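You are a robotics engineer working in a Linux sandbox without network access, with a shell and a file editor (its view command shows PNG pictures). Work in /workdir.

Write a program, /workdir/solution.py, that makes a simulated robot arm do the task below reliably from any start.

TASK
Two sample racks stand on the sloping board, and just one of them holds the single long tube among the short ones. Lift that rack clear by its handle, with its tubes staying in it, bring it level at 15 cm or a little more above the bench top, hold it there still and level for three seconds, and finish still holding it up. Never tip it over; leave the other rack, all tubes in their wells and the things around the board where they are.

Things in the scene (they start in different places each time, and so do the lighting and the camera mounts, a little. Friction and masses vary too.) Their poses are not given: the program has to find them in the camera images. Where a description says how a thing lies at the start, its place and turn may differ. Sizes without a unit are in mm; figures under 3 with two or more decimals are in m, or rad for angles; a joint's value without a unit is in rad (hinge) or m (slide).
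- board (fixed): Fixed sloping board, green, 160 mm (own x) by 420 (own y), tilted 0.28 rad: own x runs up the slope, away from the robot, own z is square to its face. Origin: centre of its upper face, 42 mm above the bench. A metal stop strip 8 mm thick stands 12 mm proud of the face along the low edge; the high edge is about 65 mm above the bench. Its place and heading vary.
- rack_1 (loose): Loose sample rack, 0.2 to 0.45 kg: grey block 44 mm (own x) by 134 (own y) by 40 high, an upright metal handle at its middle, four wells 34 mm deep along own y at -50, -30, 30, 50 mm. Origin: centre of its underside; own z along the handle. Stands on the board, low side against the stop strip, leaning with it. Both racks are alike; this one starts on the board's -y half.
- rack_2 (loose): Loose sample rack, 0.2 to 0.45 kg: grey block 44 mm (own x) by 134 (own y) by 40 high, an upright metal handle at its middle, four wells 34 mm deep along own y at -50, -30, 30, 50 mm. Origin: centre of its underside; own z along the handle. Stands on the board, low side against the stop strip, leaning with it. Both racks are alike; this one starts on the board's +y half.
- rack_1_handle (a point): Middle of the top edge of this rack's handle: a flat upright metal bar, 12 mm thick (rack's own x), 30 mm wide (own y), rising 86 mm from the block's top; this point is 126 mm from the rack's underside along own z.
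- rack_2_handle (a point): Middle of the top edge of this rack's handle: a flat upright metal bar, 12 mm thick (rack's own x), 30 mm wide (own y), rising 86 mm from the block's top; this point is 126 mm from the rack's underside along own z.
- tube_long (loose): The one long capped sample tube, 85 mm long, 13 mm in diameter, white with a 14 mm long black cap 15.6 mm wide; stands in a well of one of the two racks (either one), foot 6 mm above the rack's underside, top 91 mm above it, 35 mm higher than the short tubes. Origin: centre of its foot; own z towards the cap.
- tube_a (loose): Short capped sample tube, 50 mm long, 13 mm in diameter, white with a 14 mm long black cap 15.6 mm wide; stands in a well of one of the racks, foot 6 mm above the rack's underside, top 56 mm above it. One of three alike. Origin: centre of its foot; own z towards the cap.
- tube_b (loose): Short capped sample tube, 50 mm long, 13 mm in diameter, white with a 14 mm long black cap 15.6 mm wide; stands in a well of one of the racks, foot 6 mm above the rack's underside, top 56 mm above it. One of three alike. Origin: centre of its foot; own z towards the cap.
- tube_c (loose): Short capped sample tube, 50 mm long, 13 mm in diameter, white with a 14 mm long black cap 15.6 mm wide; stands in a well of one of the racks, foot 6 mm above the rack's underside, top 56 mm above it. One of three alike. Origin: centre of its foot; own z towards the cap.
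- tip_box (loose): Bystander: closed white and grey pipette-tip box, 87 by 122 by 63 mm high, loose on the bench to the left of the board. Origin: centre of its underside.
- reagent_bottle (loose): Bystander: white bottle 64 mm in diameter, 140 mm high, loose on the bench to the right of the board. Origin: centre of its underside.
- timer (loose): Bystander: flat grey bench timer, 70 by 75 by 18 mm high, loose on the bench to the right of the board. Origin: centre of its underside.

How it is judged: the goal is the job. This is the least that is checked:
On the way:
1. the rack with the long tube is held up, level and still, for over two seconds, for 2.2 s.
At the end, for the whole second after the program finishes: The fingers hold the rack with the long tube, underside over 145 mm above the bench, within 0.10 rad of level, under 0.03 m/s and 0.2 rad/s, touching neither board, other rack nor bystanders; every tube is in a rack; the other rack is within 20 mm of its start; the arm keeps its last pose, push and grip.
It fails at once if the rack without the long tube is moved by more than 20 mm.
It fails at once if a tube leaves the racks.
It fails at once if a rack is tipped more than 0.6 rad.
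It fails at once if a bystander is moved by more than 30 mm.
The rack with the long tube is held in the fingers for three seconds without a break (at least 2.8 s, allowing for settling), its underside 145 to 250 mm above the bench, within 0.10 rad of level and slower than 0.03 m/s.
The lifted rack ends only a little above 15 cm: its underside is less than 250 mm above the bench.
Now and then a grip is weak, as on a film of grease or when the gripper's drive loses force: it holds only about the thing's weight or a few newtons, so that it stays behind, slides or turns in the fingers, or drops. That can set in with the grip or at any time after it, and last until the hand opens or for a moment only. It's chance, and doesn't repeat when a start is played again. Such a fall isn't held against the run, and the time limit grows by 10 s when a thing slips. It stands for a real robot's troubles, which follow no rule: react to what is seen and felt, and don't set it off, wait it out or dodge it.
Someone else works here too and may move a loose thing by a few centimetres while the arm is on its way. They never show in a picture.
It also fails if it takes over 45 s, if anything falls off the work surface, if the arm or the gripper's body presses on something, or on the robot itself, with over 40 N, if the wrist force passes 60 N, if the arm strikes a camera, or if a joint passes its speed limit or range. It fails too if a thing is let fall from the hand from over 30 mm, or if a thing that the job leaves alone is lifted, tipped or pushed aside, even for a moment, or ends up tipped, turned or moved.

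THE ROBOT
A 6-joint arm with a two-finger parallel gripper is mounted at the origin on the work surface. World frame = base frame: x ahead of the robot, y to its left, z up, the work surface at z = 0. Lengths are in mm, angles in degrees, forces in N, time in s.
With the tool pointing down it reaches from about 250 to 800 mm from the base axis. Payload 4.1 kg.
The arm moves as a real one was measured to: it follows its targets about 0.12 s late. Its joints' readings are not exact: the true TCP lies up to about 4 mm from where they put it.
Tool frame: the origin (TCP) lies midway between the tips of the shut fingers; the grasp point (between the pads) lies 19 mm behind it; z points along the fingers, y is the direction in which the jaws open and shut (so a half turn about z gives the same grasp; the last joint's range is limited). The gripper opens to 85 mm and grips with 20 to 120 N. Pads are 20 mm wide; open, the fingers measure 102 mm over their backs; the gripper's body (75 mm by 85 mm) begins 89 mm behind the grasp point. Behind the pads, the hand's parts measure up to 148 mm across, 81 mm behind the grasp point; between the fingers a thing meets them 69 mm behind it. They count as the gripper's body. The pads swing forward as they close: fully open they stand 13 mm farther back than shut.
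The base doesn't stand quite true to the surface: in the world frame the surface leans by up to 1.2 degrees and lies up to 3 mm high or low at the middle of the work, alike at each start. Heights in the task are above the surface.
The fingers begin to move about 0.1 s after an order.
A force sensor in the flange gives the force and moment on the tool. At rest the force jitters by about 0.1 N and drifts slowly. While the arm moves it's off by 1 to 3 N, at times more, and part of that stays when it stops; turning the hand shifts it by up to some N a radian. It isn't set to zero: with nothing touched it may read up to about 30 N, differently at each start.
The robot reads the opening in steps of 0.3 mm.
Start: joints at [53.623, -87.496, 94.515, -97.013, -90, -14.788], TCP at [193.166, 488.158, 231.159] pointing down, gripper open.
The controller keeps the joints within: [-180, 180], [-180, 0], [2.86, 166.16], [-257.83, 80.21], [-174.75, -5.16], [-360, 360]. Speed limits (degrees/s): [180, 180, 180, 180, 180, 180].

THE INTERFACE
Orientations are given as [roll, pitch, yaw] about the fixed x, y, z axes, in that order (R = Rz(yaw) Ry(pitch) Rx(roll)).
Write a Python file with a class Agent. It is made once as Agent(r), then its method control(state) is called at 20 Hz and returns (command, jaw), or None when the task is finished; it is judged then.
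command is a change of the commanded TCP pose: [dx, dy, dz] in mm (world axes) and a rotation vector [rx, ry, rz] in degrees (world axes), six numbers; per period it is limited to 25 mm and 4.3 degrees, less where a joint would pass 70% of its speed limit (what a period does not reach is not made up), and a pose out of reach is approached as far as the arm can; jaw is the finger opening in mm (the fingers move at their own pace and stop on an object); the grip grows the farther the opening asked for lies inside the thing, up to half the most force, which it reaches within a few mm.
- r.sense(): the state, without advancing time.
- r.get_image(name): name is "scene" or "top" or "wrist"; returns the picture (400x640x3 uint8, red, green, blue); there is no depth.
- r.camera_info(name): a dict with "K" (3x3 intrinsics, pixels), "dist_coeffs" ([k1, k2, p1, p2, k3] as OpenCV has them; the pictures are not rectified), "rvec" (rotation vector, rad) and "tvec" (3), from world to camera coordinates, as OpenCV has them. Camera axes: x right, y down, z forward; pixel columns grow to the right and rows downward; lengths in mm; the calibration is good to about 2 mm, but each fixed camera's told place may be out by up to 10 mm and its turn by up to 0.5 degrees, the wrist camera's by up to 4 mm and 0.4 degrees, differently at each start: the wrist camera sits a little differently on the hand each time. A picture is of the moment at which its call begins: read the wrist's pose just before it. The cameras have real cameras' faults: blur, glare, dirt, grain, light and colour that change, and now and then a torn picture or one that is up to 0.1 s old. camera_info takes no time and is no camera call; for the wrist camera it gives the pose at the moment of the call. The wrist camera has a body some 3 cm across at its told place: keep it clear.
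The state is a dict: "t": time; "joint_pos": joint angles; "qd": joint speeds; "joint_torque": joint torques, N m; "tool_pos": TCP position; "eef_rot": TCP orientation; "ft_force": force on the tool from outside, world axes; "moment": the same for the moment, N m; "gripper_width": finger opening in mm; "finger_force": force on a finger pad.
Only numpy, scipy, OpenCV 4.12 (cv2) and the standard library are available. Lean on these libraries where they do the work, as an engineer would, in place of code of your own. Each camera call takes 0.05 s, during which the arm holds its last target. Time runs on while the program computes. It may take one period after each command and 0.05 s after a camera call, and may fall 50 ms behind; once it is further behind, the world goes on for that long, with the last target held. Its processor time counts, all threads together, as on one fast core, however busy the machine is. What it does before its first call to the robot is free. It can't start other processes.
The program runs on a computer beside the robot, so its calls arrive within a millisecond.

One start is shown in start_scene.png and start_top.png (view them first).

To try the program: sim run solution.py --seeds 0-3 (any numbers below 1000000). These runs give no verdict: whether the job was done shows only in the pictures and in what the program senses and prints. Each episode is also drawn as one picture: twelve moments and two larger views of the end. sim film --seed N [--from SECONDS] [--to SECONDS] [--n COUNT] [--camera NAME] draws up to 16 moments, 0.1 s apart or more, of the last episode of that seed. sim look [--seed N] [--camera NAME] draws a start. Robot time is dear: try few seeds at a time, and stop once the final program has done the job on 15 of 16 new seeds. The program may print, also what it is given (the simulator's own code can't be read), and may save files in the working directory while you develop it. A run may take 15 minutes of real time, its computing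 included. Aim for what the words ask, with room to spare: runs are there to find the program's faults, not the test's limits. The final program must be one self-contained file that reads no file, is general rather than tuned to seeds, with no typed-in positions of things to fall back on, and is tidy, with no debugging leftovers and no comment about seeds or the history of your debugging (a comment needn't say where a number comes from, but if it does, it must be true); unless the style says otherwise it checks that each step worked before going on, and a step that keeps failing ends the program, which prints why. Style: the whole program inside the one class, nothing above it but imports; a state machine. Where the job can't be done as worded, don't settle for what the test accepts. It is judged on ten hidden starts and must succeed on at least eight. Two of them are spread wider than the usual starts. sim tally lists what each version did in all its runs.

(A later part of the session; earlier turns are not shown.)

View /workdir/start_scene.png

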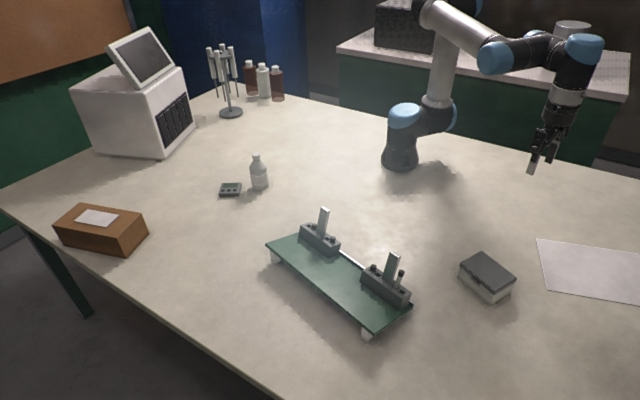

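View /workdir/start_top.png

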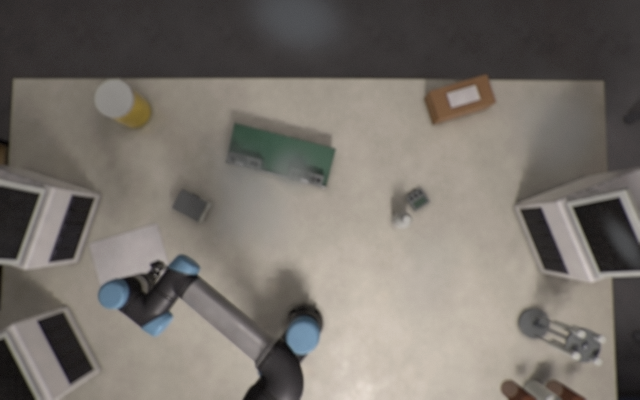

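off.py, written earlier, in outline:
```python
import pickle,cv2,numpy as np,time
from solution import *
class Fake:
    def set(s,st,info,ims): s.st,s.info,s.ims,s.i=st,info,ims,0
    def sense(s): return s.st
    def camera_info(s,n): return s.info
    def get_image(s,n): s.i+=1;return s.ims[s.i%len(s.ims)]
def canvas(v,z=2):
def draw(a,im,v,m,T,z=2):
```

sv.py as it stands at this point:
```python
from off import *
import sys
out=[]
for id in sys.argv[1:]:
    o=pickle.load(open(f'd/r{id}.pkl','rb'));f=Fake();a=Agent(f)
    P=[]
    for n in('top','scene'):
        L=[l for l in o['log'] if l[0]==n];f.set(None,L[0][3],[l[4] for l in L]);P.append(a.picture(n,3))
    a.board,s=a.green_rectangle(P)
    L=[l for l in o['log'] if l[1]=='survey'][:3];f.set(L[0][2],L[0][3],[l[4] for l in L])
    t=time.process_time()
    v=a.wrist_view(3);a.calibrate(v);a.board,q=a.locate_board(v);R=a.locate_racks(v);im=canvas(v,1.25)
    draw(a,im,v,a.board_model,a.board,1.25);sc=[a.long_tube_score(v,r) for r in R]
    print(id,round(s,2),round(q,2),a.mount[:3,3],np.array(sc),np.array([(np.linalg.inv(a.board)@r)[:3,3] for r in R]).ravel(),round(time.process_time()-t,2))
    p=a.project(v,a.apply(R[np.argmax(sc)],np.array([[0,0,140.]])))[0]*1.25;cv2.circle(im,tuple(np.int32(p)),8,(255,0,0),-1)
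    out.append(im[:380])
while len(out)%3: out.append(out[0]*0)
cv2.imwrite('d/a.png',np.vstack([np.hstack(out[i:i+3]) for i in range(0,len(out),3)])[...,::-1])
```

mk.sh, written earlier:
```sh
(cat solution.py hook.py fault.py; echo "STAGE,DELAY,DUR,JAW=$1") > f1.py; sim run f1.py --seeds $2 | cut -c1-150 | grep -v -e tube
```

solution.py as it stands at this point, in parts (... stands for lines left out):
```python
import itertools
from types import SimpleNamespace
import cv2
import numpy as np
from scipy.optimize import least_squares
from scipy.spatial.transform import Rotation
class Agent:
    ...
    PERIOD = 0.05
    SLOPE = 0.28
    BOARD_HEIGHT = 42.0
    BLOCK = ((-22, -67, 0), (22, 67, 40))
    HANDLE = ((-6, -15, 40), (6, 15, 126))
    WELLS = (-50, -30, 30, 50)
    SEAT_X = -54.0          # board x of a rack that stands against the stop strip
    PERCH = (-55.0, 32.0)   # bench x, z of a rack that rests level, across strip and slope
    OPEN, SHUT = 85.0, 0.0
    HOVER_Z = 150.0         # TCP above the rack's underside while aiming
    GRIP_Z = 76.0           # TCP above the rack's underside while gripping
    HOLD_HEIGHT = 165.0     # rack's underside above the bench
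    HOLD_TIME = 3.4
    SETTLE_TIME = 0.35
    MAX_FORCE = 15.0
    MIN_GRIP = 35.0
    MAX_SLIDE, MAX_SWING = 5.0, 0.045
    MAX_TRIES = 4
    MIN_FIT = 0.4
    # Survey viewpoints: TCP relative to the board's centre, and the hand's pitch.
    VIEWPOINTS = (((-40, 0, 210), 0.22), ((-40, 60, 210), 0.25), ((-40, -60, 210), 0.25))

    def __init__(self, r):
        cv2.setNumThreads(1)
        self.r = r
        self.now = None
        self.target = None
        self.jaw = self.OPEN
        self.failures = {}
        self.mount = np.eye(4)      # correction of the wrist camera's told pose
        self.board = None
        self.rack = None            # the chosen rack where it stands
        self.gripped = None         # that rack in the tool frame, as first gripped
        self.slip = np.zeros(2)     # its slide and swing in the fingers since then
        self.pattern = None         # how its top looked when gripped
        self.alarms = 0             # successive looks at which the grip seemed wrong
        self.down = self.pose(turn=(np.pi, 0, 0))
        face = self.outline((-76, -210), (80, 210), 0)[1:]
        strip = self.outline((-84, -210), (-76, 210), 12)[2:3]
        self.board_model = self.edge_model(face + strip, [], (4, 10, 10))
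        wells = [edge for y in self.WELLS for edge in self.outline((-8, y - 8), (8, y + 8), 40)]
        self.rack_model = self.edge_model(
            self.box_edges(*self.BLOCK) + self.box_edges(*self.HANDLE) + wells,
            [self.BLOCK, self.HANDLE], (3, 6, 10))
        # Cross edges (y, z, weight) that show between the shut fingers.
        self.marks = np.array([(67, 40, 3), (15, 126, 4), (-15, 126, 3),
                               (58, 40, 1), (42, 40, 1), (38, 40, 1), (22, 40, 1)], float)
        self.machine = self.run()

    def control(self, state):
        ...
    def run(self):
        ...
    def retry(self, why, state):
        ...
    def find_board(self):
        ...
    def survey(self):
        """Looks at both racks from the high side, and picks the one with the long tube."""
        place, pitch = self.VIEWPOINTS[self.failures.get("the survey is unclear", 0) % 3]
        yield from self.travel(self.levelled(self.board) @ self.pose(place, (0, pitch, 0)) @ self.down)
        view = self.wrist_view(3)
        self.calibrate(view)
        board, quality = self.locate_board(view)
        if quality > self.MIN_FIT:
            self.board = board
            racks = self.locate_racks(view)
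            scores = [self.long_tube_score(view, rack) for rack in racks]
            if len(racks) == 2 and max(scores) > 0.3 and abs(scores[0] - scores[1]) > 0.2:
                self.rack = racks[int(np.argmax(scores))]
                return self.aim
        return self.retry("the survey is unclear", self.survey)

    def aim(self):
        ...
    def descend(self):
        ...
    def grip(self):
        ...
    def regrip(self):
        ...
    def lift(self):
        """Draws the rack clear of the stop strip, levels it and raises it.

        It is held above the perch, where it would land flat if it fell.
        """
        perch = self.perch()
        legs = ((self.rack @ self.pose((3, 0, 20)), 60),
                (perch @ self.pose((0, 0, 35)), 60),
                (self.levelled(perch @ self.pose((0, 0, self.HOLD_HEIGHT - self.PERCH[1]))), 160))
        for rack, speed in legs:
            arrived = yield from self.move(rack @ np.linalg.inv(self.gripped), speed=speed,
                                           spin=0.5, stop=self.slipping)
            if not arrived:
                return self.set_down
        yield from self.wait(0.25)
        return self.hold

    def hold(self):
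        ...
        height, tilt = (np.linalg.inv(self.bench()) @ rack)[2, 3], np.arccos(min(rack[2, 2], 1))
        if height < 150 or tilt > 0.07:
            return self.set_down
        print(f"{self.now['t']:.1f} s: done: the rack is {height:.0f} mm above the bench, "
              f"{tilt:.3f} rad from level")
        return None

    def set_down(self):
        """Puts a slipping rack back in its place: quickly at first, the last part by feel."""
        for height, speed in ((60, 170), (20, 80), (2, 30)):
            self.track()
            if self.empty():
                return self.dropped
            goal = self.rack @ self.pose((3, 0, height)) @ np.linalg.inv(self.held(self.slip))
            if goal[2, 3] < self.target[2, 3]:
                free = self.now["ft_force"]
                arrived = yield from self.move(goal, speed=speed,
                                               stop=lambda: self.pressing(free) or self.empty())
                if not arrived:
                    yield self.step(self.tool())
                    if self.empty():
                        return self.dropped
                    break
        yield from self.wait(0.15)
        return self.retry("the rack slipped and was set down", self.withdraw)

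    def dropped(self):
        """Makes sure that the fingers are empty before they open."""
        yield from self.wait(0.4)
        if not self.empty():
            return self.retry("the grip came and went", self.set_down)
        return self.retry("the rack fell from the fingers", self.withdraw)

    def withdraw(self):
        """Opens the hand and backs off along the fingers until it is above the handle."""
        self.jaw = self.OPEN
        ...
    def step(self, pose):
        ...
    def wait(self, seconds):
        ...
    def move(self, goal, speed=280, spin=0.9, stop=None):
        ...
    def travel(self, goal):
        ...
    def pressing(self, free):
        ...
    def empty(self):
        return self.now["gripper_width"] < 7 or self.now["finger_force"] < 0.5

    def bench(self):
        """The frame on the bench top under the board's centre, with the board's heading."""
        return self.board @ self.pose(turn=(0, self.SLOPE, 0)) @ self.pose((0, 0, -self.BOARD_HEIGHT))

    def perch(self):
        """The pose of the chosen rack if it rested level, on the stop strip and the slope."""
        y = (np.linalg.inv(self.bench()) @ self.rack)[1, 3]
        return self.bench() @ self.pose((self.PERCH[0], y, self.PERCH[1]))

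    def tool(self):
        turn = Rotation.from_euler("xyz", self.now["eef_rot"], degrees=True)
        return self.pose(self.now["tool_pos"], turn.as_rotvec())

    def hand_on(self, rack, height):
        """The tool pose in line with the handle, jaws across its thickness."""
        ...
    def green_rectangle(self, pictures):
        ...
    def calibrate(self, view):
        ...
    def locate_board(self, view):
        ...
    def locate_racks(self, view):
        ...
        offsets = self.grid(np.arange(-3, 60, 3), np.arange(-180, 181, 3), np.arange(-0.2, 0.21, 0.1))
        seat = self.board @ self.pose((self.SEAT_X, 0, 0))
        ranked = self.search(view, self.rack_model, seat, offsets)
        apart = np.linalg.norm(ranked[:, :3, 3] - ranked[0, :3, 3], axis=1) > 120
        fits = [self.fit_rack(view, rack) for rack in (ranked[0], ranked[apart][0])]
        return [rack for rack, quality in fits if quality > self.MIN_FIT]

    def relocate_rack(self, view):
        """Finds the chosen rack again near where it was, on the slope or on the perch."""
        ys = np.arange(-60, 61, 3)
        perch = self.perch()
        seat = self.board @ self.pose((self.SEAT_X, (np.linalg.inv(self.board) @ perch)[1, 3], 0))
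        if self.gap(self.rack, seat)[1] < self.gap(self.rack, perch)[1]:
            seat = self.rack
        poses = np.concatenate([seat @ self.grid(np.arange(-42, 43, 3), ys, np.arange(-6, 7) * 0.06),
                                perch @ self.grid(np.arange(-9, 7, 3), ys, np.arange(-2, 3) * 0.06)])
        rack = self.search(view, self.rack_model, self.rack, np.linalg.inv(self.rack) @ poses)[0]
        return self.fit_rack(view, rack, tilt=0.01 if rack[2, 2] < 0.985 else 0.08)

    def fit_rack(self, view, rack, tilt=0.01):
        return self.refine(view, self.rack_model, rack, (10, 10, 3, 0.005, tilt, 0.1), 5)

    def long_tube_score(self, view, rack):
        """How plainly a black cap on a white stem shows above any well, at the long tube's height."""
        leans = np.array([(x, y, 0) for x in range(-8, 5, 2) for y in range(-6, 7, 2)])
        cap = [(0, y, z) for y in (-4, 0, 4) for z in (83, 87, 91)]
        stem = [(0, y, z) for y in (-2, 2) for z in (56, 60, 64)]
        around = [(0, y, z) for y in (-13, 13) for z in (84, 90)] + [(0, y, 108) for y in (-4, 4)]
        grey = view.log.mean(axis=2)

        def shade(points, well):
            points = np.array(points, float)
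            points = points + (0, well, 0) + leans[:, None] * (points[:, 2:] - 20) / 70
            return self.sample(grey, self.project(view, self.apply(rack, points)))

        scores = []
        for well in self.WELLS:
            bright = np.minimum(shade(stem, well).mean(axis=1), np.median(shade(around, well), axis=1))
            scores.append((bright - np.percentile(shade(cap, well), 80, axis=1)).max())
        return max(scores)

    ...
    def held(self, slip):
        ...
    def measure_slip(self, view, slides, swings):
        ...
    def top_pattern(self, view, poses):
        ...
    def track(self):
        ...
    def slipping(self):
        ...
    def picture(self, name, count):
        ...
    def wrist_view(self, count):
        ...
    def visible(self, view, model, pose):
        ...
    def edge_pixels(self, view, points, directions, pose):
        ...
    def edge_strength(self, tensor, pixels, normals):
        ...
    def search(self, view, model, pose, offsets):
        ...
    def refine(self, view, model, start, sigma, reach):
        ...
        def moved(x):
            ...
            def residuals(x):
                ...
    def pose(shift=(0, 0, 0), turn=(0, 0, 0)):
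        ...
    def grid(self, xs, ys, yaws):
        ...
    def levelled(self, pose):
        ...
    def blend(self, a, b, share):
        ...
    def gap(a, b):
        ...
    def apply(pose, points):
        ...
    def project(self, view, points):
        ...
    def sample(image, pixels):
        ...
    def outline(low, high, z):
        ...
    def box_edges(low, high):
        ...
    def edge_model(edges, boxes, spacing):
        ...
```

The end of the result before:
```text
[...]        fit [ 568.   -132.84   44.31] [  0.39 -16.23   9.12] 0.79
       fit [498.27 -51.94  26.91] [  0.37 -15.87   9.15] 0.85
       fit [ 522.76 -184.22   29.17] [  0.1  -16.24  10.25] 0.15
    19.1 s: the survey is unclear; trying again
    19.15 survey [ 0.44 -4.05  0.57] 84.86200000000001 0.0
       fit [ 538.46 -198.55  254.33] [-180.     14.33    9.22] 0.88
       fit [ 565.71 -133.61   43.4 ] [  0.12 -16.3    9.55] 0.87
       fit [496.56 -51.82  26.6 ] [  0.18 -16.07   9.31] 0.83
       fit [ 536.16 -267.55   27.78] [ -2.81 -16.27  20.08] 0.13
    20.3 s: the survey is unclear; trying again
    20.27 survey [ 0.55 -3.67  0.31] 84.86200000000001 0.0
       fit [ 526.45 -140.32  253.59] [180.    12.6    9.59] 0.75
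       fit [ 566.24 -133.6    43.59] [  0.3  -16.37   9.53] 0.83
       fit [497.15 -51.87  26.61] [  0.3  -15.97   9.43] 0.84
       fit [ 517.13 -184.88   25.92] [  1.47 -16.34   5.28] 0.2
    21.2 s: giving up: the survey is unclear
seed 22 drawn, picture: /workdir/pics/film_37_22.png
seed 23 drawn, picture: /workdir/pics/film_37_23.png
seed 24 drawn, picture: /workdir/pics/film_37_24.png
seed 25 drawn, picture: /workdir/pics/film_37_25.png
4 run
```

```bash
cd /workdir; cat > by.py <<'E'
from off import *
import glob
out=[]
for fn in sorted(glob.glob('d/r*.pkl')):
    o=pickle.load(open(fn,'rb'));f=Fake();a=Agent(f);a.board=o['board']
    L=[l for l in o['log'] if l[0]=='top'];f.set(None,L[0][3],[l[4] for l in L]);v=a.picture('top',3)
    Y,X=np.meshgrid(np.arange(500,-500,-2.5),np.arange(150,-330,-2.5));P=a.apply(a.bench(),np.dstack([X,Y,X*0+30]))
    im=np.exp(a.sample(v.log,a.project(v,P)))-10;im=np.uint8(np.clip(im*150/np.median(im),0,255))
    cv2.rectangle(im,(int((500-147)/2.5),int(263/2.5)),(int(647/2.5),int(307/2.5)),(255,0,0));out.append(im)
while len(out)%4: out.append(out[0]*0)
cv2.imwrite('d/b.png',np.vstack([np.hstack(out[i:i+4]) for i in range(0,len(out),4)])[...,::-1])
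E
python3 by.py; python3 sv.py -0.84 0.68 -2.28
```

View /workdir/d/b.png

View /workdir/d/a.png

```text
-0.84 0.72 0.43 [-2.7  -2.74 -0.83] [-0.18  0.96] [ -56.54  120.5     0.88  -54.31 -109.26   -1.68] 0.28
0.68 0.68 0.66 [-2.23  1.96 -0.77] [ 0.97 -0.37] [ -57.16 -126.22   -1.4   -56.88   91.4    -1.06] 0.27
-2.28 0.64 0.81 [0.94 1.24 0.38] [ 1.26 -0.38] [-56.53  88.65  -0.4  -56.44 -85.87   0.29] 0.27
```

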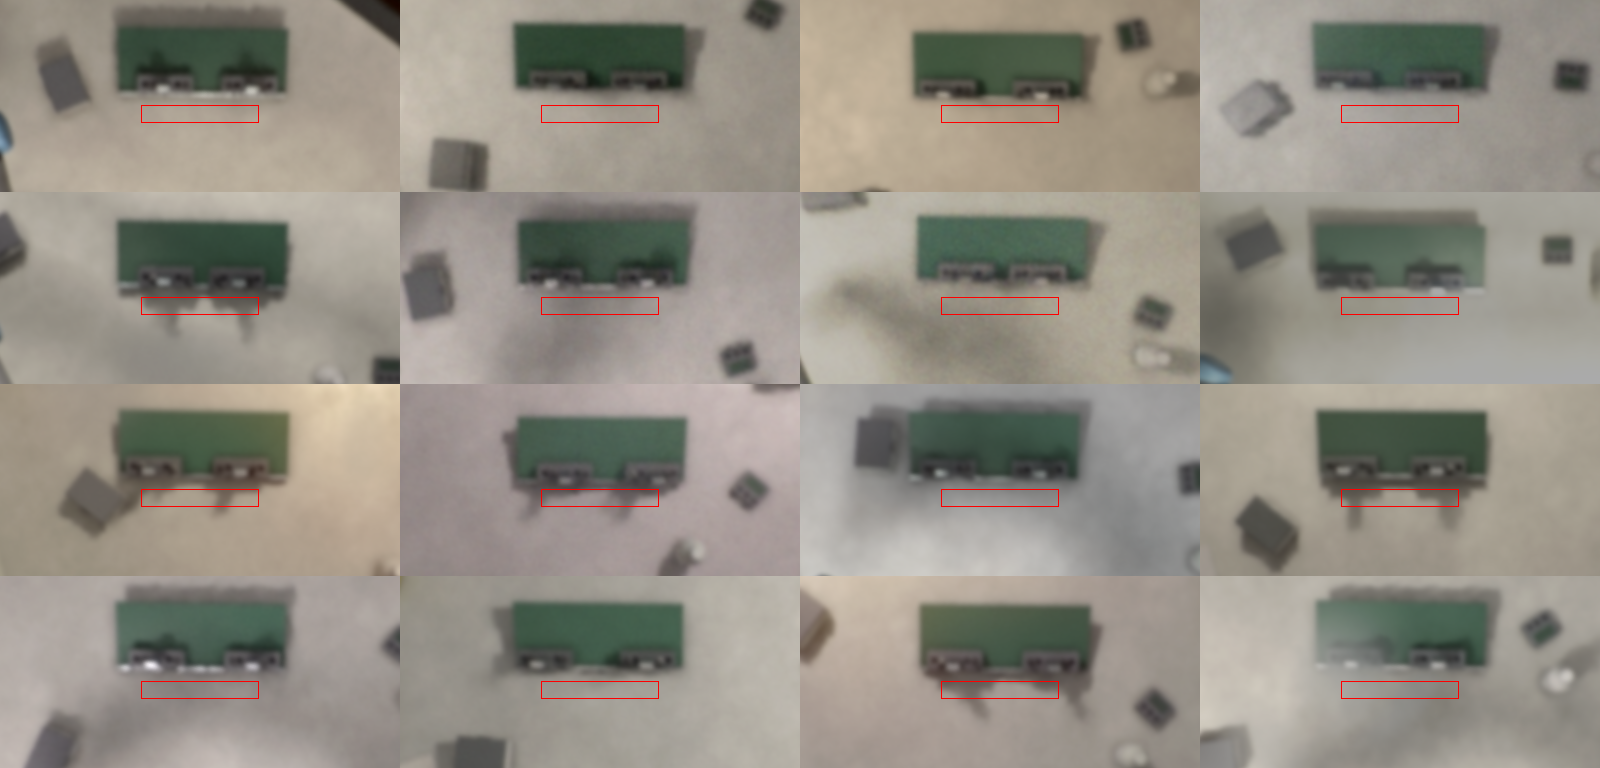

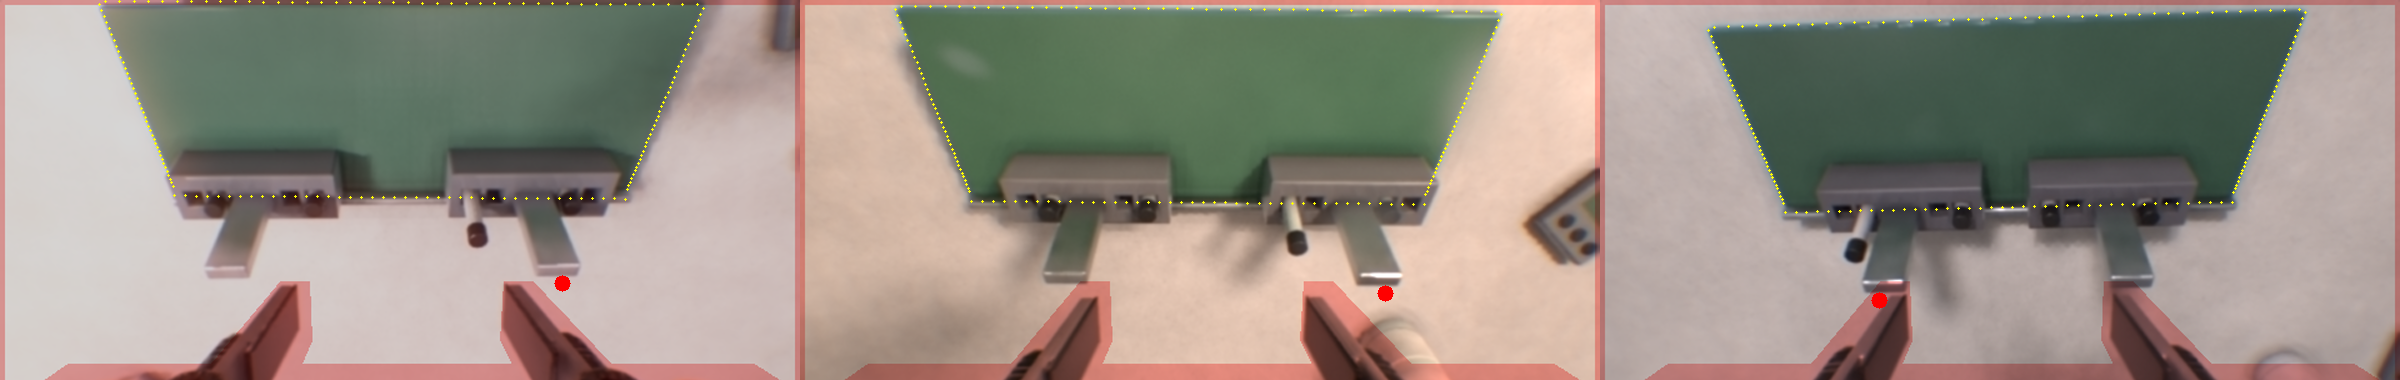

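```bash
cd /workdir; python3 - <<'E'
s=open('solution.py').read()
def rep(a,b):
    global s
    assert s.count(a)==1,a
    s=s.replace(a,b)
def between(a,b,new):
    global s
    i=s.index(a);j=s.index(b,i);s=s[:i]+new+s[j:]
between('    PERCH =','    OPEN, SHUT','''    APRON = (-135.0, 80.0)  # the hold's place in the bench frame: x, and the greatest |y|
    CARRY_HEIGHT = 75.0     # clears the stop strip, the timer and the tip box
''')
rep("0.22), ((-40, 60, 210), 0.25), ((-40, -60, 210), 0.25))","0.19), ((-40, 60, 210), 0.23), ((-40, -60, 210), 0.23))")
rep('''        self.failures = {}
''','''        self.failures = {}
        self.viewpoints = itertools.cycle(self.VIEWPOINTS)
''')
between('''        place, pitch = self.VIEWPOINTS''','''    def aim''','''        place, pitch = next(self.viewpoints)
        yield from self.travel(self.levelled(self.board) @ self.pose(place, (0, pitch, 0)) @ self.down)
        view = self.wrist_view(3)
        self.calibrate(view)
        board, quality = self.locate_board(view)
        if quality < self.MIN_FIT:
            return self.retry("the board's outline is unclear", self.survey)
        self.board = board
        racks = self.locate_racks(view)
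        if len(racks) < 2:
            return self.retry("two racks are not seen standing on the board", self.survey)
        scores = [self.long_tube_score(view, rack) for rack in racks]
        if max(scores) < max(0.3, min(scores) + 0.25):
            return self.retry("the long tube is not made out", self.survey)
        self.rack = racks[int(np.argmax(scores))]
        return self.aim

''')
between('''        """Draws the rack clear of the stop strip, levels it''','''        for rack, speed in legs''','''        """Draws the rack clear of the stop strip, carries it off the board and raises it.

        A rack that falls on the slope topples, so it stays low until it is over the flat bench.
        """
        apron = self.apron()
        legs = ((self.rack @ self.pose((3, 0, 28)), 70),
                (apron @ self.pose((0, 0, self.CARRY_HEIGHT)), 150),
                (self.levelled(apron @ self.pose((0, 0, self.HOLD_HEIGHT))), 150))
''')
between('''    def set_down(self):''','''    def dropped''','''    def set_down(self):
        """Stands a slipping rack on the board or the bench, whichever it is over."""
        rack = self.tool() @ self.held(self.slip)
        self.rack = min(self.rack, self.apron(), key=lambda s: np.hypot(*(s - rack)[:2, 3]))
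        for height, speed in ((55, 170), (22, 80), (3, 30)):
            self.track()
            if self.empty():
                return self.dropped
            x, _, z, _ = (np.linalg.inv(self.rack) @ self.target @ self.held(self.slip))[:, 3]
            if z < height and abs(x) < 10:
                continue
            goal = self.rack @ self.pose((2, 0, height)) @ np.linalg.inv(self.held(self.slip))
            free = self.now["ft_force"]
            arrived = yield from self.move(goal, speed=speed,
                                           stop=lambda: self.pressing(free) or self.empty())
            if not arrived:
                yield self.step(self.tool())
                if self.empty():
                    return self.dropped
                break
        yield from self.wait(0.15)
        return self.retry("the rack slipped and was set down", self.withdraw)

''')
between('''    def perch(self):''','''    def tool(self):''','''    def apron(self):
        """The chosen rack's pose if it stood on the bench just before the board's low edge."""
        x, limit = self.APRON
        y = (np.linalg.inv(self.bench()) @ self.rack)[1, 3]
        return self.bench() @ self.pose((x, np.clip(y, -limit, limit), 0))

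''')
between('''    def relocate_rack''','''    def long_tube_score''','''    def relocate_rack(self, view):
        """Finds the chosen rack again, within a few centimetres of where it was."""
        offsets = self.grid(np.arange(-42, 43, 3), np.arange(-60, 61, 3), np.arange(-6, 7) * 0.06)
        return self.fit_rack(view, self.search(view, self.rack_model, self.rack, offsets)[0])

    def fit_rack(self, view, rack):
        return self.refine(view, self.rack_model, rack, (10, 10, 3, 0.005, 0.01, 0.1), 5)

''')
open('solution.py','w').write(s)
E
sh mk.sh "'hold',.5,.6,12.2" 22-24 | grep -v -e '^ *[0-9]\.[0-9][0-9] '; sh mk.sh "'lift',1.2,.6,12.2" 25| grep -v -e '^ *[0-9]\.[0-9][0-9] '; sh mk.sh "'hold',.5,2.5,11.9" 26| grep -v -e '^ *[0-9]\.[0-9][0-9] '
```

```text
seed 22: ran (27.51 s, 0.81 s of it while the program computed)
  peaks (forces smoothed over 0.04 s; joint_speed as a share of its limit): {'wrist_N': 4.04, 'joint_speed': 0.42}
  printed:
       fit [578.24  39.35 251.89] [-180.     10.89   22.5 ] 0.62
       fit [615.56  54.6   42.83] [ -0.23 -16.41  24.11] 0.83
       fit [529.8  113.71  25.83] [ -0.03 -16.29  23.64] 0.81
       fit [601.05 -45.77  27.66] [ -0.38 -16.92  24.16] 0.85
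       fit [532.93 113.93  27.84] [ -0.35 -16.81  24.3 ] 0.69
       fit [532.56 113.73  27.97] [ -0.41 -16.98  24.47] 0.78
    12.44 hold [ -1.44  -6.79 -13.31] 10.570000000000002 58.6
       13.24 slip [ 1. -0.] [ -1.02  -7.51 -11.  ] 12.1 0 243
    13.24 set_down [ -1.02  -7.51 -11.  ] 12.08 0.3
       13.29 slip [21. -0.] [ -1.38  -6.72 -10.33] 12.1 0 243
    id -2.28
    13.29 dropped [ -1.38  -6.72 -10.33] 12.08 0.0
    13.7 s: the rack fell from the fingers; trying again
    13.74 withdraw [ -1.34  -6.67 -10.68] 2.7180000000000004 57.8
    14.69 aim [ -1.42  -6.56 -10.42] 84.86200000000001 0.0
       fit [468.92  54.25  -0.75] [-0.24 -0.88 23.42] 0.86
    15.4 s: the rack has moved; trying again
    15.39 aim [ -1.29  -6.51 -10.  ] 84.86200000000001 0.0
       fit [469.04  54.1   -1.48] [-0.26 -1.1  23.69] 0.86
    16.26 descend [ -1.39  -6.31 -10.67] 84.86200000000001 0.0
       fit [468.52  54.13   0.3 ] [-0.28 -1.02 23.6 ] 0.88
    18.11 grip [ -1.58  -6.81 -10.57] 84.86200000000001 0.0
    19.51 lift [-1.43 -6.11 -7.34] 10.570000000000002 59.6
    22.71 hold [ -1.19  -6.84 -12.97] 10.570000000000002 58.8
    26.2 s: done: the rack is 164 mm above the bench, 0.001 rad from level
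seed 23: ran (27.38 s, 0.68 s of it while the program computed)
  peaks (forces smoothed over 0.04 s; joint_speed as a share of its limit): {'wrist_N': 4.34, 'joint_speed': 0.36}
  printed:
       fit [629.44  85.34 255.34] [-180.     10.89    0.  ] 1.0
       fit [665.99  88.71  44.43] [ -0.05 -16.17   2.24] 0.77
       fit [615.56  -5.64  29.07] [ -0.37 -16.01   2.72] 0.72
       fit [606.23 208.94  26.87] [  0.04 -15.76   1.95] 0.83
       fit [609.88 207.89  29.82] [ -0.17 -16.21   2.35] 0.74
       fit [609.65 207.92  30.06] [ -0.12 -16.83   2.22] 0.86
    12.32 hold [-8.39  6.48 -4.82] 10.268 58.6
       13.12 slip [ 3.   -0.01] [-8.59  6.82 -1.72] 12.1 0 245
    13.12 set_down [-8.59  6.82 -1.72] 12.08 0.0
       13.18 slip [23.   -0.01] [-8.64  6.83 -1.35] 12.1 0 245
    id -7.36
    13.18 dropped [-8.64  6.83 -1.35] 12.08 0.0
    13.6 s: the rack fell from the fingers; trying again
    13.62 withdraw [-8.56  6.75 -1.27] 0.30200000000000005 0.0
    14.57 aim [-8.56  6.75 -1.28] 84.86200000000001 0.0
       fit [535.86 143.16   0.17] [-0.08 -0.62  2.79] 0.64
    15.3 s: the rack has moved; trying again
    15.28 aim [-8.58  6.76 -0.73] 84.86200000000001 0.0
       fit [535.94 143.46   0.61] [-0.06 -1.1   2.59] 0.73
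    16.12 descend [-8.44  6.77 -1.03] 84.86200000000001 0.0
       fit [535.98 143.64   1.21] [ 0.01 -1.39  3.15] 0.86
    17.98 grip [-8.66  6.7  -0.66] 84.86200000000001 0.0
    19.38 lift [-9.09  7.12  3.14] 10.570000000000002 59.6
    22.58 hold [-8.57  6.92 -4.09] 10.570000000000002 58.8
    26.1 s: done: the rack is 166 mm above the bench, 0.001 rad from level
seed 24: ran (27.22 s, 0.57 s of it while the program computed)
  peaks (forces smoothed over 0.04 s; joint_speed as a share of its limit): {'wrist_N': 4.08, 'joint_speed': 0.47}
  printed:
       fit [592.31  -5.32 251.58] [-180.     10.89  -12.5 ] 1.0
       fit [632.31 -17.98  43.15] [ -0.15 -16.29 -12.19] 0.71
       fit [606.1  112.47  27.33] [ -0.12 -16.48 -11.98] 0.88
       fit [ 557.91 -112.23   26.91] [ -0.1  -16.43 -12.1 ] 0.71
       fit [ 556.96 -112.32   28.74] [ -0.21 -16.56 -11.93] 0.87
       fit [ 557.06 -112.38   28.33] [ -0.23 -16.73 -12.01] 0.83
    12.29 hold [-1.16 -1.56 -0.65] 10.570000000000002 58.6
       13.09 slip [ 2. -0.] [-1.31 -1.7   2.24] 12.1 0 241
    13.09 set_down [-1.31 -1.7   2.24] 12.08 0.0
       13.14 slip [16.    0.01] [-1.39 -1.72  2.53] 12.1 0 241
    id -0.84
    13.14 dropped [-1.39 -1.72  2.53] 12.08 0.0
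    13.6 s: the rack fell from the fingers; trying again
    13.59 withdraw [-1.28 -1.84  2.32] 0.30200000000000005 0.0
    14.54 aim [-1.32 -1.81  2.28] 84.86200000000001 0.0
       fit [453.38 -82.67  -0.69] [ -0.07  -0.02 -20.34] 0.92
    15.2 s: the rack has moved; trying again
    15.24 aim [-0.67 -1.33  2.69] 84.86200000000001 0.0
       fit [453.53 -82.22  -0.22] [ -0.04   0.01 -20.19] 0.89
    16.08 descend [-0.78 -1.26  2.71] 84.86200000000001 0.0
       fit [453.49 -82.3   -0.35] [ -0.01  -0.48 -20.23] 0.85
    17.93 grip [-1.05 -1.63  2.67] 84.86200000000001 0.0
    19.32 lift [-1.52 -1.19  5.99] 10.570000000000002 59.1
    22.52 hold [-1.37 -1.1  -0.32] 10.570000000000002 58.4
    25.9 s: done: the rack is 165 mm above the bench, 0.001 rad from level
seed 22 drawn, picture: /workdir/pics/film_40_22.png
seed 23 drawn, picture: /workdir/pics/film_40_23.png
seed 24 drawn, picture: /workdir/pics/film_40_24.png
3 run
seed 25: ran (25.87 s, 0.72 s of it while the program computed)
  peaks (forces smoothed over 0.04 s; joint_speed as a share of its limit): {'wrist_N': 57.13, 'joint_speed': 0.53}
  printed:
       fit [ 520.77 -140.98  253.5 ] [-180.     10.89   10.  ] 1.0
       fit [ 566.33 -133.18   44.41] [ -0.11 -16.07   9.66] 0.69
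       fit [497.59 -52.38  27.25] [ -0.01 -15.87   9.66] 0.82
       fit [ 534.17 -266.79   27.67] [ -0.16 -16.02   9.5 ] 0.82
       fit [ 534.01 -267.91   28.74] [ -0.24 -16.5    9.88] 0.85
       fit [ 533.67 -267.64   29.43] [ -0.15 -16.52   9.64] 0.8
       10.57 slip [ 1. -0.] [ 0.39 -5.78 -1.48] 12.1 1 134
       10.68 slip [18.   -0.01] [ 1.43 -6.52 -2.55] 12.1 2 136
    10.68 set_down [ 1.43 -6.52 -2.55] 12.08 1.9
       10.72 slip [18.   -0.01] [ 0.22 -4.89  0.43] 12.1 0 137
    id 0.68
    10.72 dropped [ 0.22 -4.89  0.43] 12.08 0.3
    11.2 s: the grip came and went; trying again
    11.18 set_down [-0.82 -3.98  4.37] 7.852000000000001 61.3
       11.18 slip [20.   -0.02] [-0.82 -3.98  4.37] 7.9 61 140
       11.47 slip [18.   -0.02] [ 0.5  -5.71 -2.05] 7.9 61 161
       11.97 slip [19.   -0.03] [ 1.09 -4.19 -2.86] 7.9 61 148
    12.7 s: the rack slipped and was set down; trying again
    12.68 withdraw [-0.64 -5.89  5.41] 7.852000000000001 61.4
    13.62 aim [ 0.33 -4.8   0.38] 84.86200000000001 0.0
       fit [ 534.68 -271.92   29.34] [ -0.2  -16.72   9.71] 0.82
    14.22 descend [ 0.38 -4.31 -0.11] 84.86200000000001 0.0
       fit [ 534.42 -271.94   29.6 ] [ -0.23 -16.65   9.66] 0.81
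    16.07 grip [ 0.5  -4.22  0.4 ] 84.86200000000001 0.0
    17.47 lift [ 0.7  -3.8   2.45] 10.570000000000002 59.5
    21.17 hold [ 0.63 -4.52 -2.41] 10.570000000000002 58.8
    24.6 s: done: the rack is 165 mm above the bench, 0.001 rad from level
seed 25 drawn, picture: /workdir/pics/film_41_25.png
1 run
seed 26: ran (7.91 s, 0.86 s of it while the program computed)
  peaks (forces smoothed over 0.04 s; joint_speed as a share of its limit): {'wrist_N': 2.54, 'joint_speed': 0.35}
  printed:
       fit [ 480.55 -130.91  254.09] [-180.     10.89  -22.5 ] 1.0
       fit [ 519.38 -150.44   42.8 ] [ -0.22 -16.27 -22.27] 0.63
       fit [ 430.68 -232.39   28.34] [ -0.19 -16.34 -21.77] 0.79
       fit [513.26 -27.78  28.44] [ -0.22 -16.42 -21.69] 0.73
       fit [505.39 -79.83 253.32] [-180.     13.17  -22.32] 1.0
       fit [ 519.45 -150.48   41.85] [ -0.04 -16.43 -22.37] 0.64
       fit [ 430.46 -232.34   26.75] [ -0.06 -16.42 -22.03] 0.74
       fit [513.   -27.33  27.44] [ -0.07 -16.5  -21.61] 0.71
       fit [ 459.61 -190.76  251.9 ] [-180.     13.18  -22.39] 1.0
       fit [ 519.44 -150.58   43.14] [ -0.28 -16.54 -22.25] 0.68
       fit [ 430.22 -232.55   27.51] [ -0.5  -16.53 -21.37] 0.81
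       fit [512.75 -27.57  27.83] [ -0.32 -16.66 -21.73] 0.6
       fit [ 482.44 -135.4   253.23] [180.    10.89 -22.32] 1.0
       fit [ 519.7  -149.72   42.22] [ -0.53 -16.61 -22.17] 0.64
       fit [ 430.41 -232.59   27.18] [ -0.57 -16.56 -21.47] 0.77
       fit [512.91 -27.44  27.29] [ -0.52 -16.81 -21.31] 0.77
    id 3.07
seed 26 drawn, picture: /workdir/pics/film_42_26.png
1 run
```

```bash
cd /workdir; sim film --seed 25 --from 10.4 --to 12.8 --n 16 --camera wrist; cat > z.py <<'E'
from off import *
o=pickle.load(open('d/r3.07.pkl','rb'));f=Fake();a=Agent(f);a.board=o['board']
S=[l for l in o['log'] if l[1]=='survey'];out=[]
for i in (0,3,6):
    L=S[i:i+3];f.set(L[0][2],L[0][3],[l[4] for l in L]);v=a.wrist_view(3);a.calibrate(v);R=a.locate_racks(v);print([a.long_tube_score(v,r) for r in R])
    out.append(canvas(v,3)[300:800,150:1800])
cv2.imwrite('d/a.png',np.vstack(out)[...,::-1])
E
python3 z.py
```

View /workdir/d/a.png

View /workdir/pics/part_4_25.png

```text
picture: /workdir/pics/part_4_25.png
[np.float32(0.13940239), np.float32(-0.30314732)]
[np.float32(0.27925253), np.float32(-0.3027377)]
[np.float32(0.1464839), np.float32(-0.2605157)]
```

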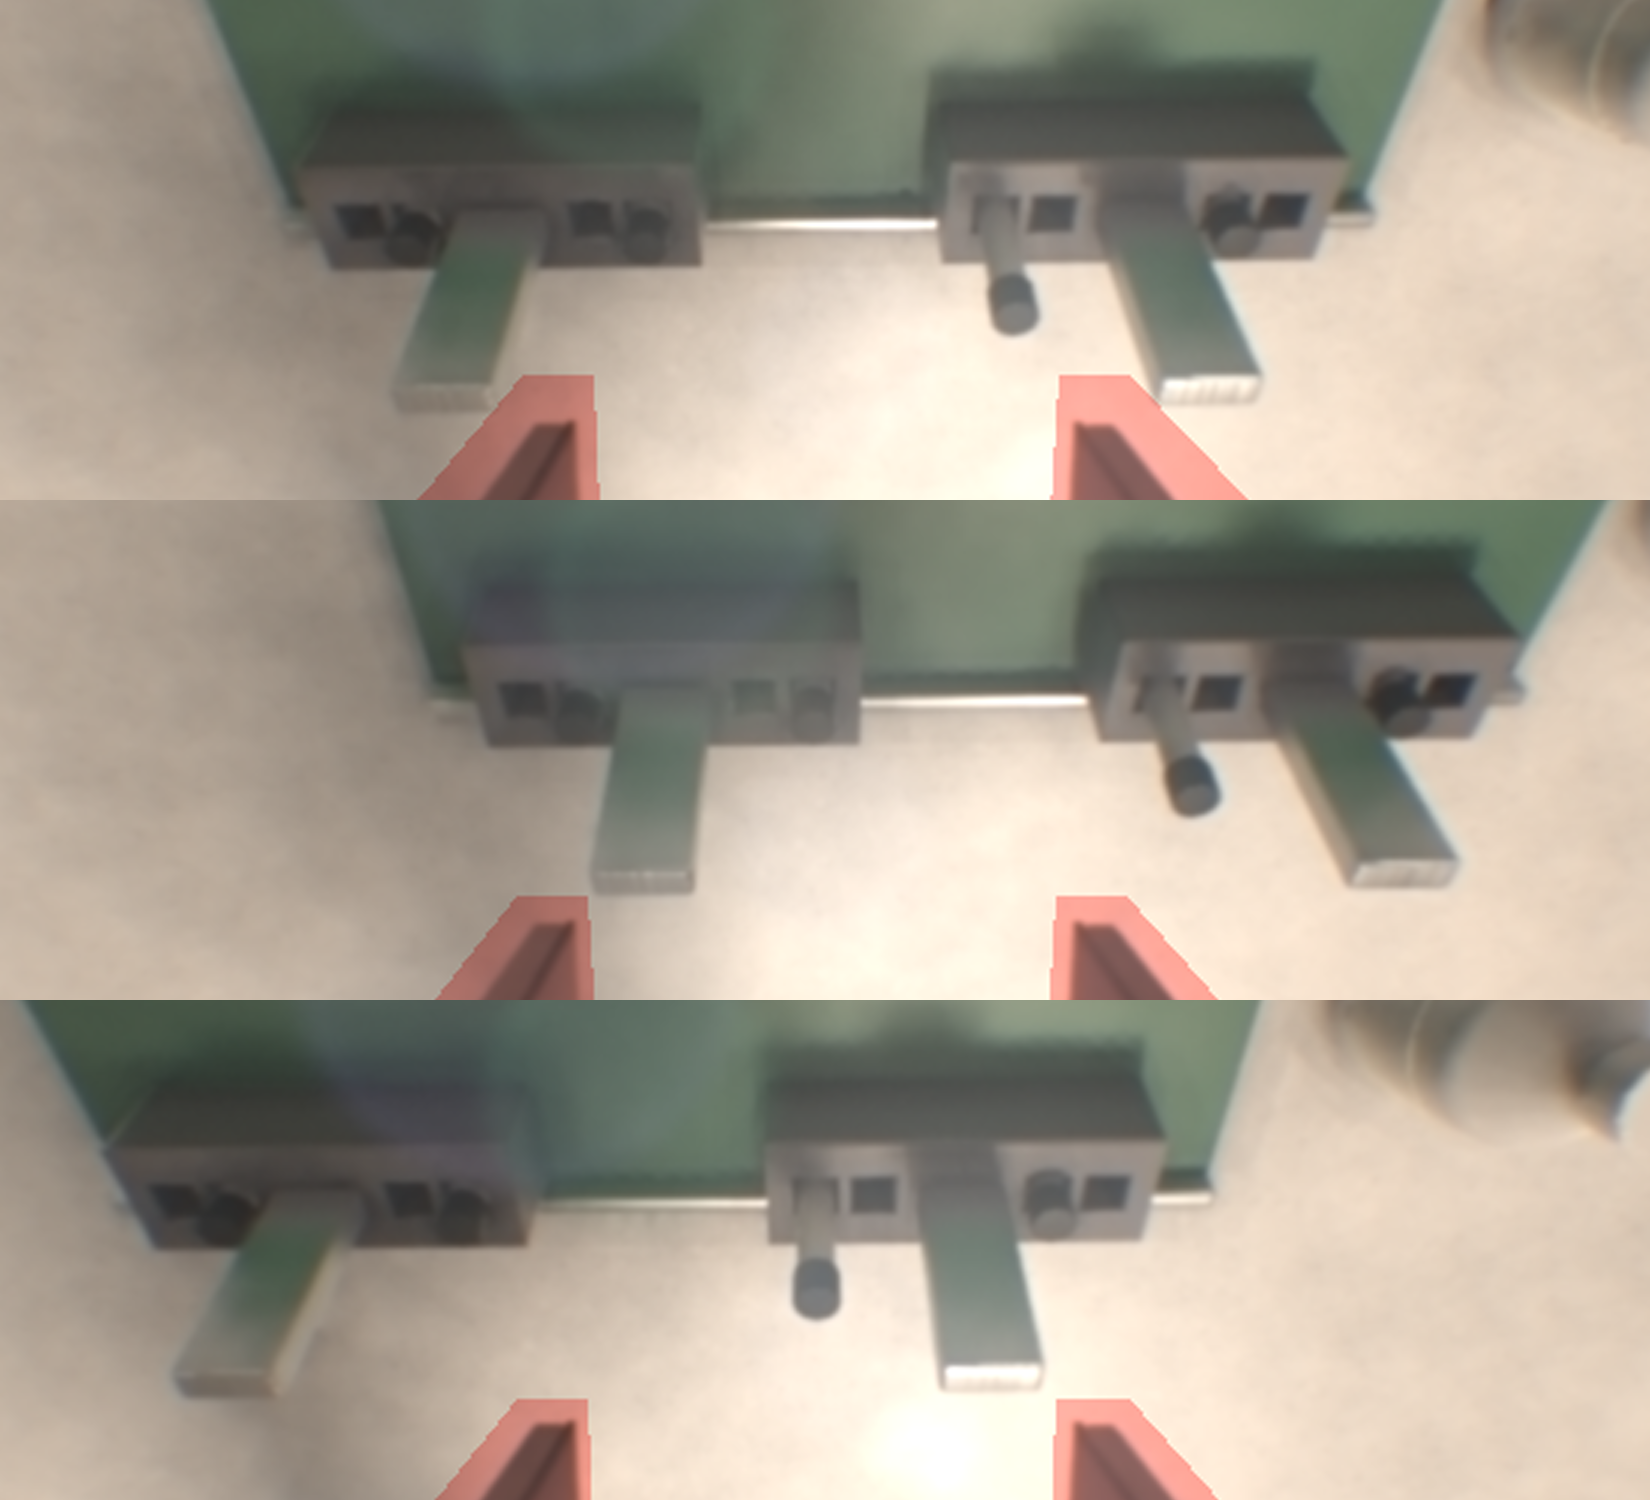

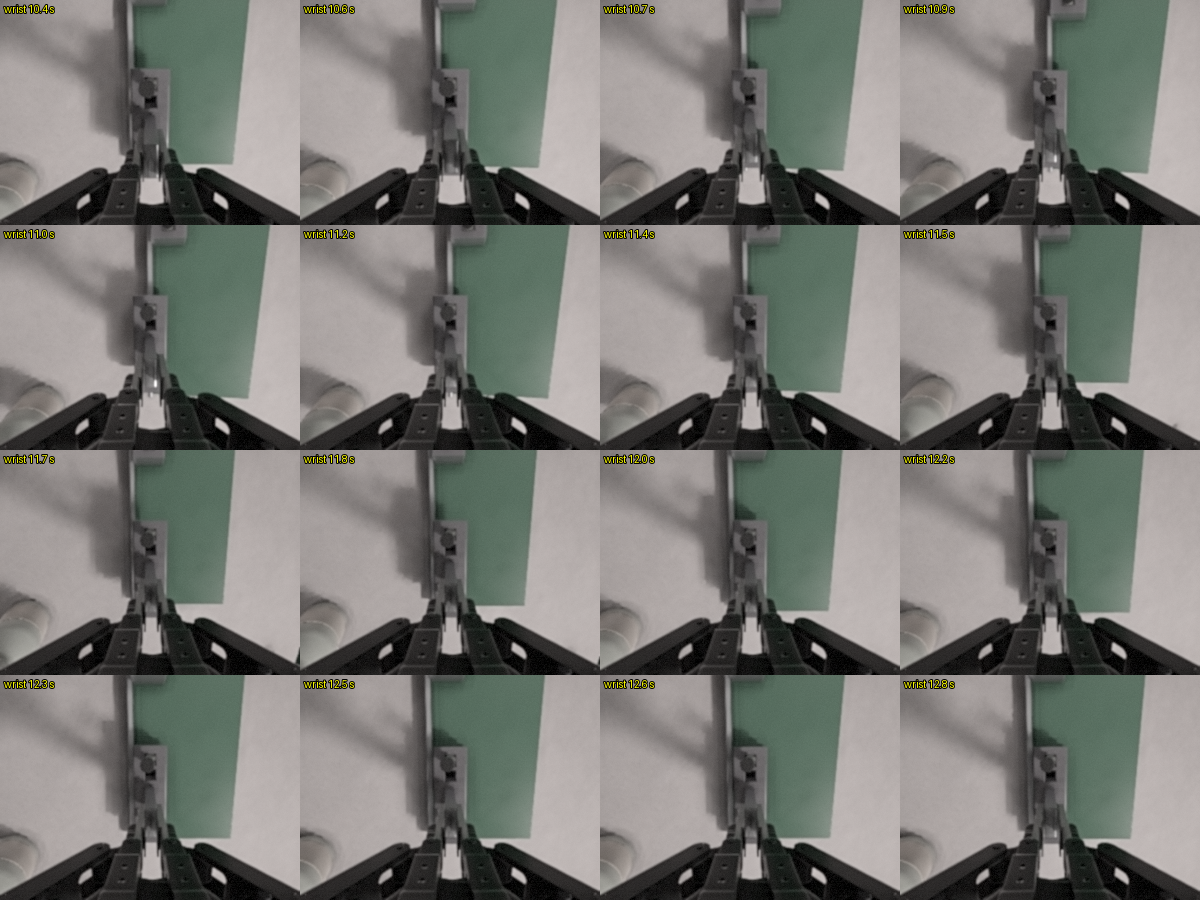

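```bash
cd /workdir; python3 - <<'E'
s=open('solution.py').read()
def rep(a,b):
    global s
    assert s.count(a)==1,a
    s=s.replace(a,b)
rep('''            bright = np.minimum(shade(stem, well).mean(axis=1), np.median(shade(around, well), axis=1))
''','''            # The stem may be in shade, so it counts for less than the background does.
            bright = np.median(shade(around, well), axis=1)
            bright = np.minimum(bright, (bright + shade(stem, well).mean(axis=1)) / 2)
''')
rep('"gripper_width"] < 7 or','"gripper_width"] < 4 or')
open('solution.py','w').write(s)
E
python3 sv.py $(ls d/r*.pkl | sed 's/d\/r//;s/.pkl//') | cut -c1-60
cp fault.py fault0.py; cat >> fault.py <<'E'
F=Agent
class Agent(F):
    def control(s,st):
        if s.name in('set_down','dropped'): print('  T',round(st['t'],2),s.name,st['ft_force'],(np.linalg.inv(s.rack)@s.tool()@s.held(s.slip))[:3,3],round(st['gripper_width'],1),round(st['finger_force']))
        if s.name=='aim' and s.done: return None
        if s.name=='withdraw': s.done=True
        return F.control(s,st)
E
sh mk.sh "'lift',1.2,.6,12.2" 25| grep -v -e '^ *[0-9]\.[0-9][0-9] ' -e fit
```

```text
-0.18 0.71 0.71 [-1.02  1.64 -1.27] [ 0.94 -0.09] [ -55.12 -
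-0.22 0.67 0.81 [0.99 3.1  0.25] [ 0.93 -0.11] [-55.42  99.5
-0.84 0.72 0.71 [-2.7  -2.77 -0.82] [-0.09  1.12] [ -55.46  
-1.60 0.7 0.72 [ 2.42  0.81 -2.15] [ 1.14 -0.16] [-56.33 131
-2.28 0.64 0.83 [0.94 1.1  0.61] [ 1.28 -0.22] [-56.73  88.9
-2.72 0.76 0.67 [ 1.56  1.27 -2.93] [ 1.   -0.07] [ -54.4  -
-2.80 0.72 0.81 [ 2.05  0.63 -1.67] [ 0.91 -0.13] [-55.69  8
-4.30 0.6 0.45 [1.51 3.1  0.7 ] [-0.14  1.26] [-53.73 -87.47
-7.36 0.69 0.77 [ 0.66  1.9  -2.83] [-0.12  1.15] [-56.23 -9
0.68 0.68 0.69 [-2.25  1.96 -0.77] [-0.2   1.05] [ -56.85   
0.73 0.7 0.66 [-2.28  2.13 -0.92] [-0.08  1.02] [ -52.31  11
1.55 0.68 0.69 [-0.7   0.54 -1.58] [-0.11  1.18] [-57.1  125
1.96 0.73 0.67 [-2.19  2.22  0.96] [-0.06  1.09] [ -53.25  1
2.52 0.74 0.76 [-0.11 -0.18 -3.12] [-0.15  1.13] [ -55.84  1
2.62 0.65 0.45 [ 0.36  0.48 -2.45] [ 1.13 -0.22] [ -55.77  1
2.97 0.63 0.61 [ 1.44  2.73 -1.42] [-0.09  0.8 ] [-55.37 -91
3.07 0.67 0.63 [-0.7   3.59 -0.69] [ 0.42 -0.14] [ -53.03 -1
seed 25: ran (14.7 s, 0.3 s of it while the program computed)
  peaks (forces smoothed over 0.04 s; joint_speed as a share of its limit): {'wrist_N': 34.87, 'joint_speed': 0.53}
  printed:
       10.35 slip [ 1. -0.] [ 1.36 -5.01 -1.22] 12.1 1 134
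       10.45 slip [17.   -0.01] [ 1.38 -7.08 -2.5 ] 12.1 2 136
    10.45 set_down [ 1.38 -7.08 -2.5 ] 12.08 1.8
       10.50 slip [19.   -0.01] [ 0.41 -4.68 -0.15] 12.1 0 138
    id 0.68
    10.50 dropped [ 0.41 -4.68 -0.15] 12.08 0.2
      T 10.6 dropped [ 0.41 -4.82 -0.15] [-17.74  12.32  19.66] 12.1 0
      T 10.65 dropped [ 0.37 -4.84 -0.15] [-22.38  15.57  23.03] 12.1 0
      T 10.7 dropped [ 0.38 -4.62 -0.1 ] [-23.23  16.1   23.48] 12.1 0
      T 10.75 dropped [ 0.77 -4.89 -0.2 ] [-23.67  16.35  23.65] 12.1 0
      T 10.8 dropped [ 0.41 -4.75  0.13] [-23.89  16.45  23.71] 12.1 0
      T 10.85 dropped [ 0.2  -3.66  4.72] [-23.98  16.46  23.74] 7.9 61
      T 10.9 dropped [ 0.17 -4.12  3.98] [-23.73  16.31  23.97] 7.9 61
      T 10.95 dropped [ 0.37 -4.03  3.7 ] [-23.76  16.34  24.  ] 7.9 61
    10.9 s: the grip came and went; trying again
    10.95 set_down [ 0.37 -4.03  3.7 ] 7.852000000000001 61.4
       10.95 slip [17.   -0.03] [ 0.37 -4.03  3.7 ] 7.9 61 140
      T 11.05 set_down [ 0.89 -4.32  0.22] [-23.54  14.1   26.04] 7.9 61
      T 11.1 set_down [ 0.38 -3.64 -5.1 ] [-23.52  14.07  26.1 ] 7.9 61
      T 11.15 set_down [ 0.88 -3.5  -4.52] [-22.9   14.04  26.83] 7.9 61
      T 11.2 set_down [ 1.09 -4.34 -4.25] [-19.85  12.77  29.97] 7.9 61
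      T 11.25 set_down [ 1.64 -5.18 -2.04] [-14.52   9.94  35.72] 7.9 61
       11.25 slip [17.   -0.03] [ 1.64 -5.18 -2.04] 7.9 61 159
      T 11.35 set_down [ 0.38 -5.15 -1.4 ] [-8.42  6.29 42.66] 7.9 61
      T 11.4 set_down [ 0.48 -4.97 -1.07] [-0.63  1.03 52.15] 7.9 61
      T 11.45 set_down [ 0.19 -5.   -1.01] [ 0.71  0.2  53.34] 7.9 61
      T 11.5 set_down [ 0.36 -5.17 -1.25] [ 1.33 -0.04 52.55] 7.9 61
      T 11.55 set_down [ 0.88 -5.02 -1.48] [ 1.62 -0.01 49.97] 7.9 61
      T 11.6 set_down [ 0.85 -4.29 -2.  ] [ 1.74 -0.03 46.17] 7.9 61
      T 11.65 set_down [ 0.77 -3.9  -1.98] [ 1.78 -0.01 41.49] 7.9 61
      T 11.7 set_down [ 0.52 -4.52 -2.28] [ 1.73  0.05 36.43] 7.9 61
      T 11.75 set_down [ 1.08 -4.64 -2.43] [ 1.69  0.16 31.53] 7.9 61
       11.75 slip [17.   -0.04] [ 1.08 -4.64 -2.43] 7.9 61 147
      T 11.85 set_down [ 0.24 -4.24 -2.93] [ 1.6  -0.86 27.35] 7.9 61
      T 11.9 set_down [ 0.5  -4.68 -2.67] [ 1.54 -0.75 22.84] 7.9 61
      T 11.95 set_down [ 0.78 -4.52 -2.33] [ 1.6  -0.79 22.02] 7.9 61
      T 12.0 set_down [ 0.32 -4.42 -1.99] [ 1.69 -0.84 21.35] 7.9 61
      T 12.05 set_down [ 0.41 -4.63 -2.61] [ 1.73 -0.86 20.45] 7.9 61
      T 12.1 set_down [ 0.63 -4.67 -2.87] [ 1.74 -0.81 19.17] 7.9 61
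      T 12.15 set_down [-0.31 -4.64  0.37] [ 1.75 -0.72 17.57] 7.9 61
      T 12.2 set_down [-5.05 -1.62 14.19] [ 1.77 -0.59 15.72] 7.9 62
      T 12.25 set_down [-17.64   0.11  39.38] [ 2.15 -0.91 14.14] 7.9 65
      T 12.3 set_down [-1.54 -6.19  8.67] [ 2.97 -1.85 13.53] 7.9 62
      T 12.35 set_down [-1.1  -6.69  3.95] [ 2.98 -2.1  13.88] 7.9 61
      T 12.4 set_down [-0.72 -6.25  3.47] [ 2.55 -1.84 14.11] 7.9 61
    12.4 s: the rack slipped and was set down; trying again
    12.40 withdraw [-0.72 -6.25  3.47] 7.852000000000001 61.4
    13.35 aim [ 0.36 -4.77  1.47] 84.86200000000001 0.0
seed 25 drawn, picture: /workdir/pics/film_43_25.png
1 run
```

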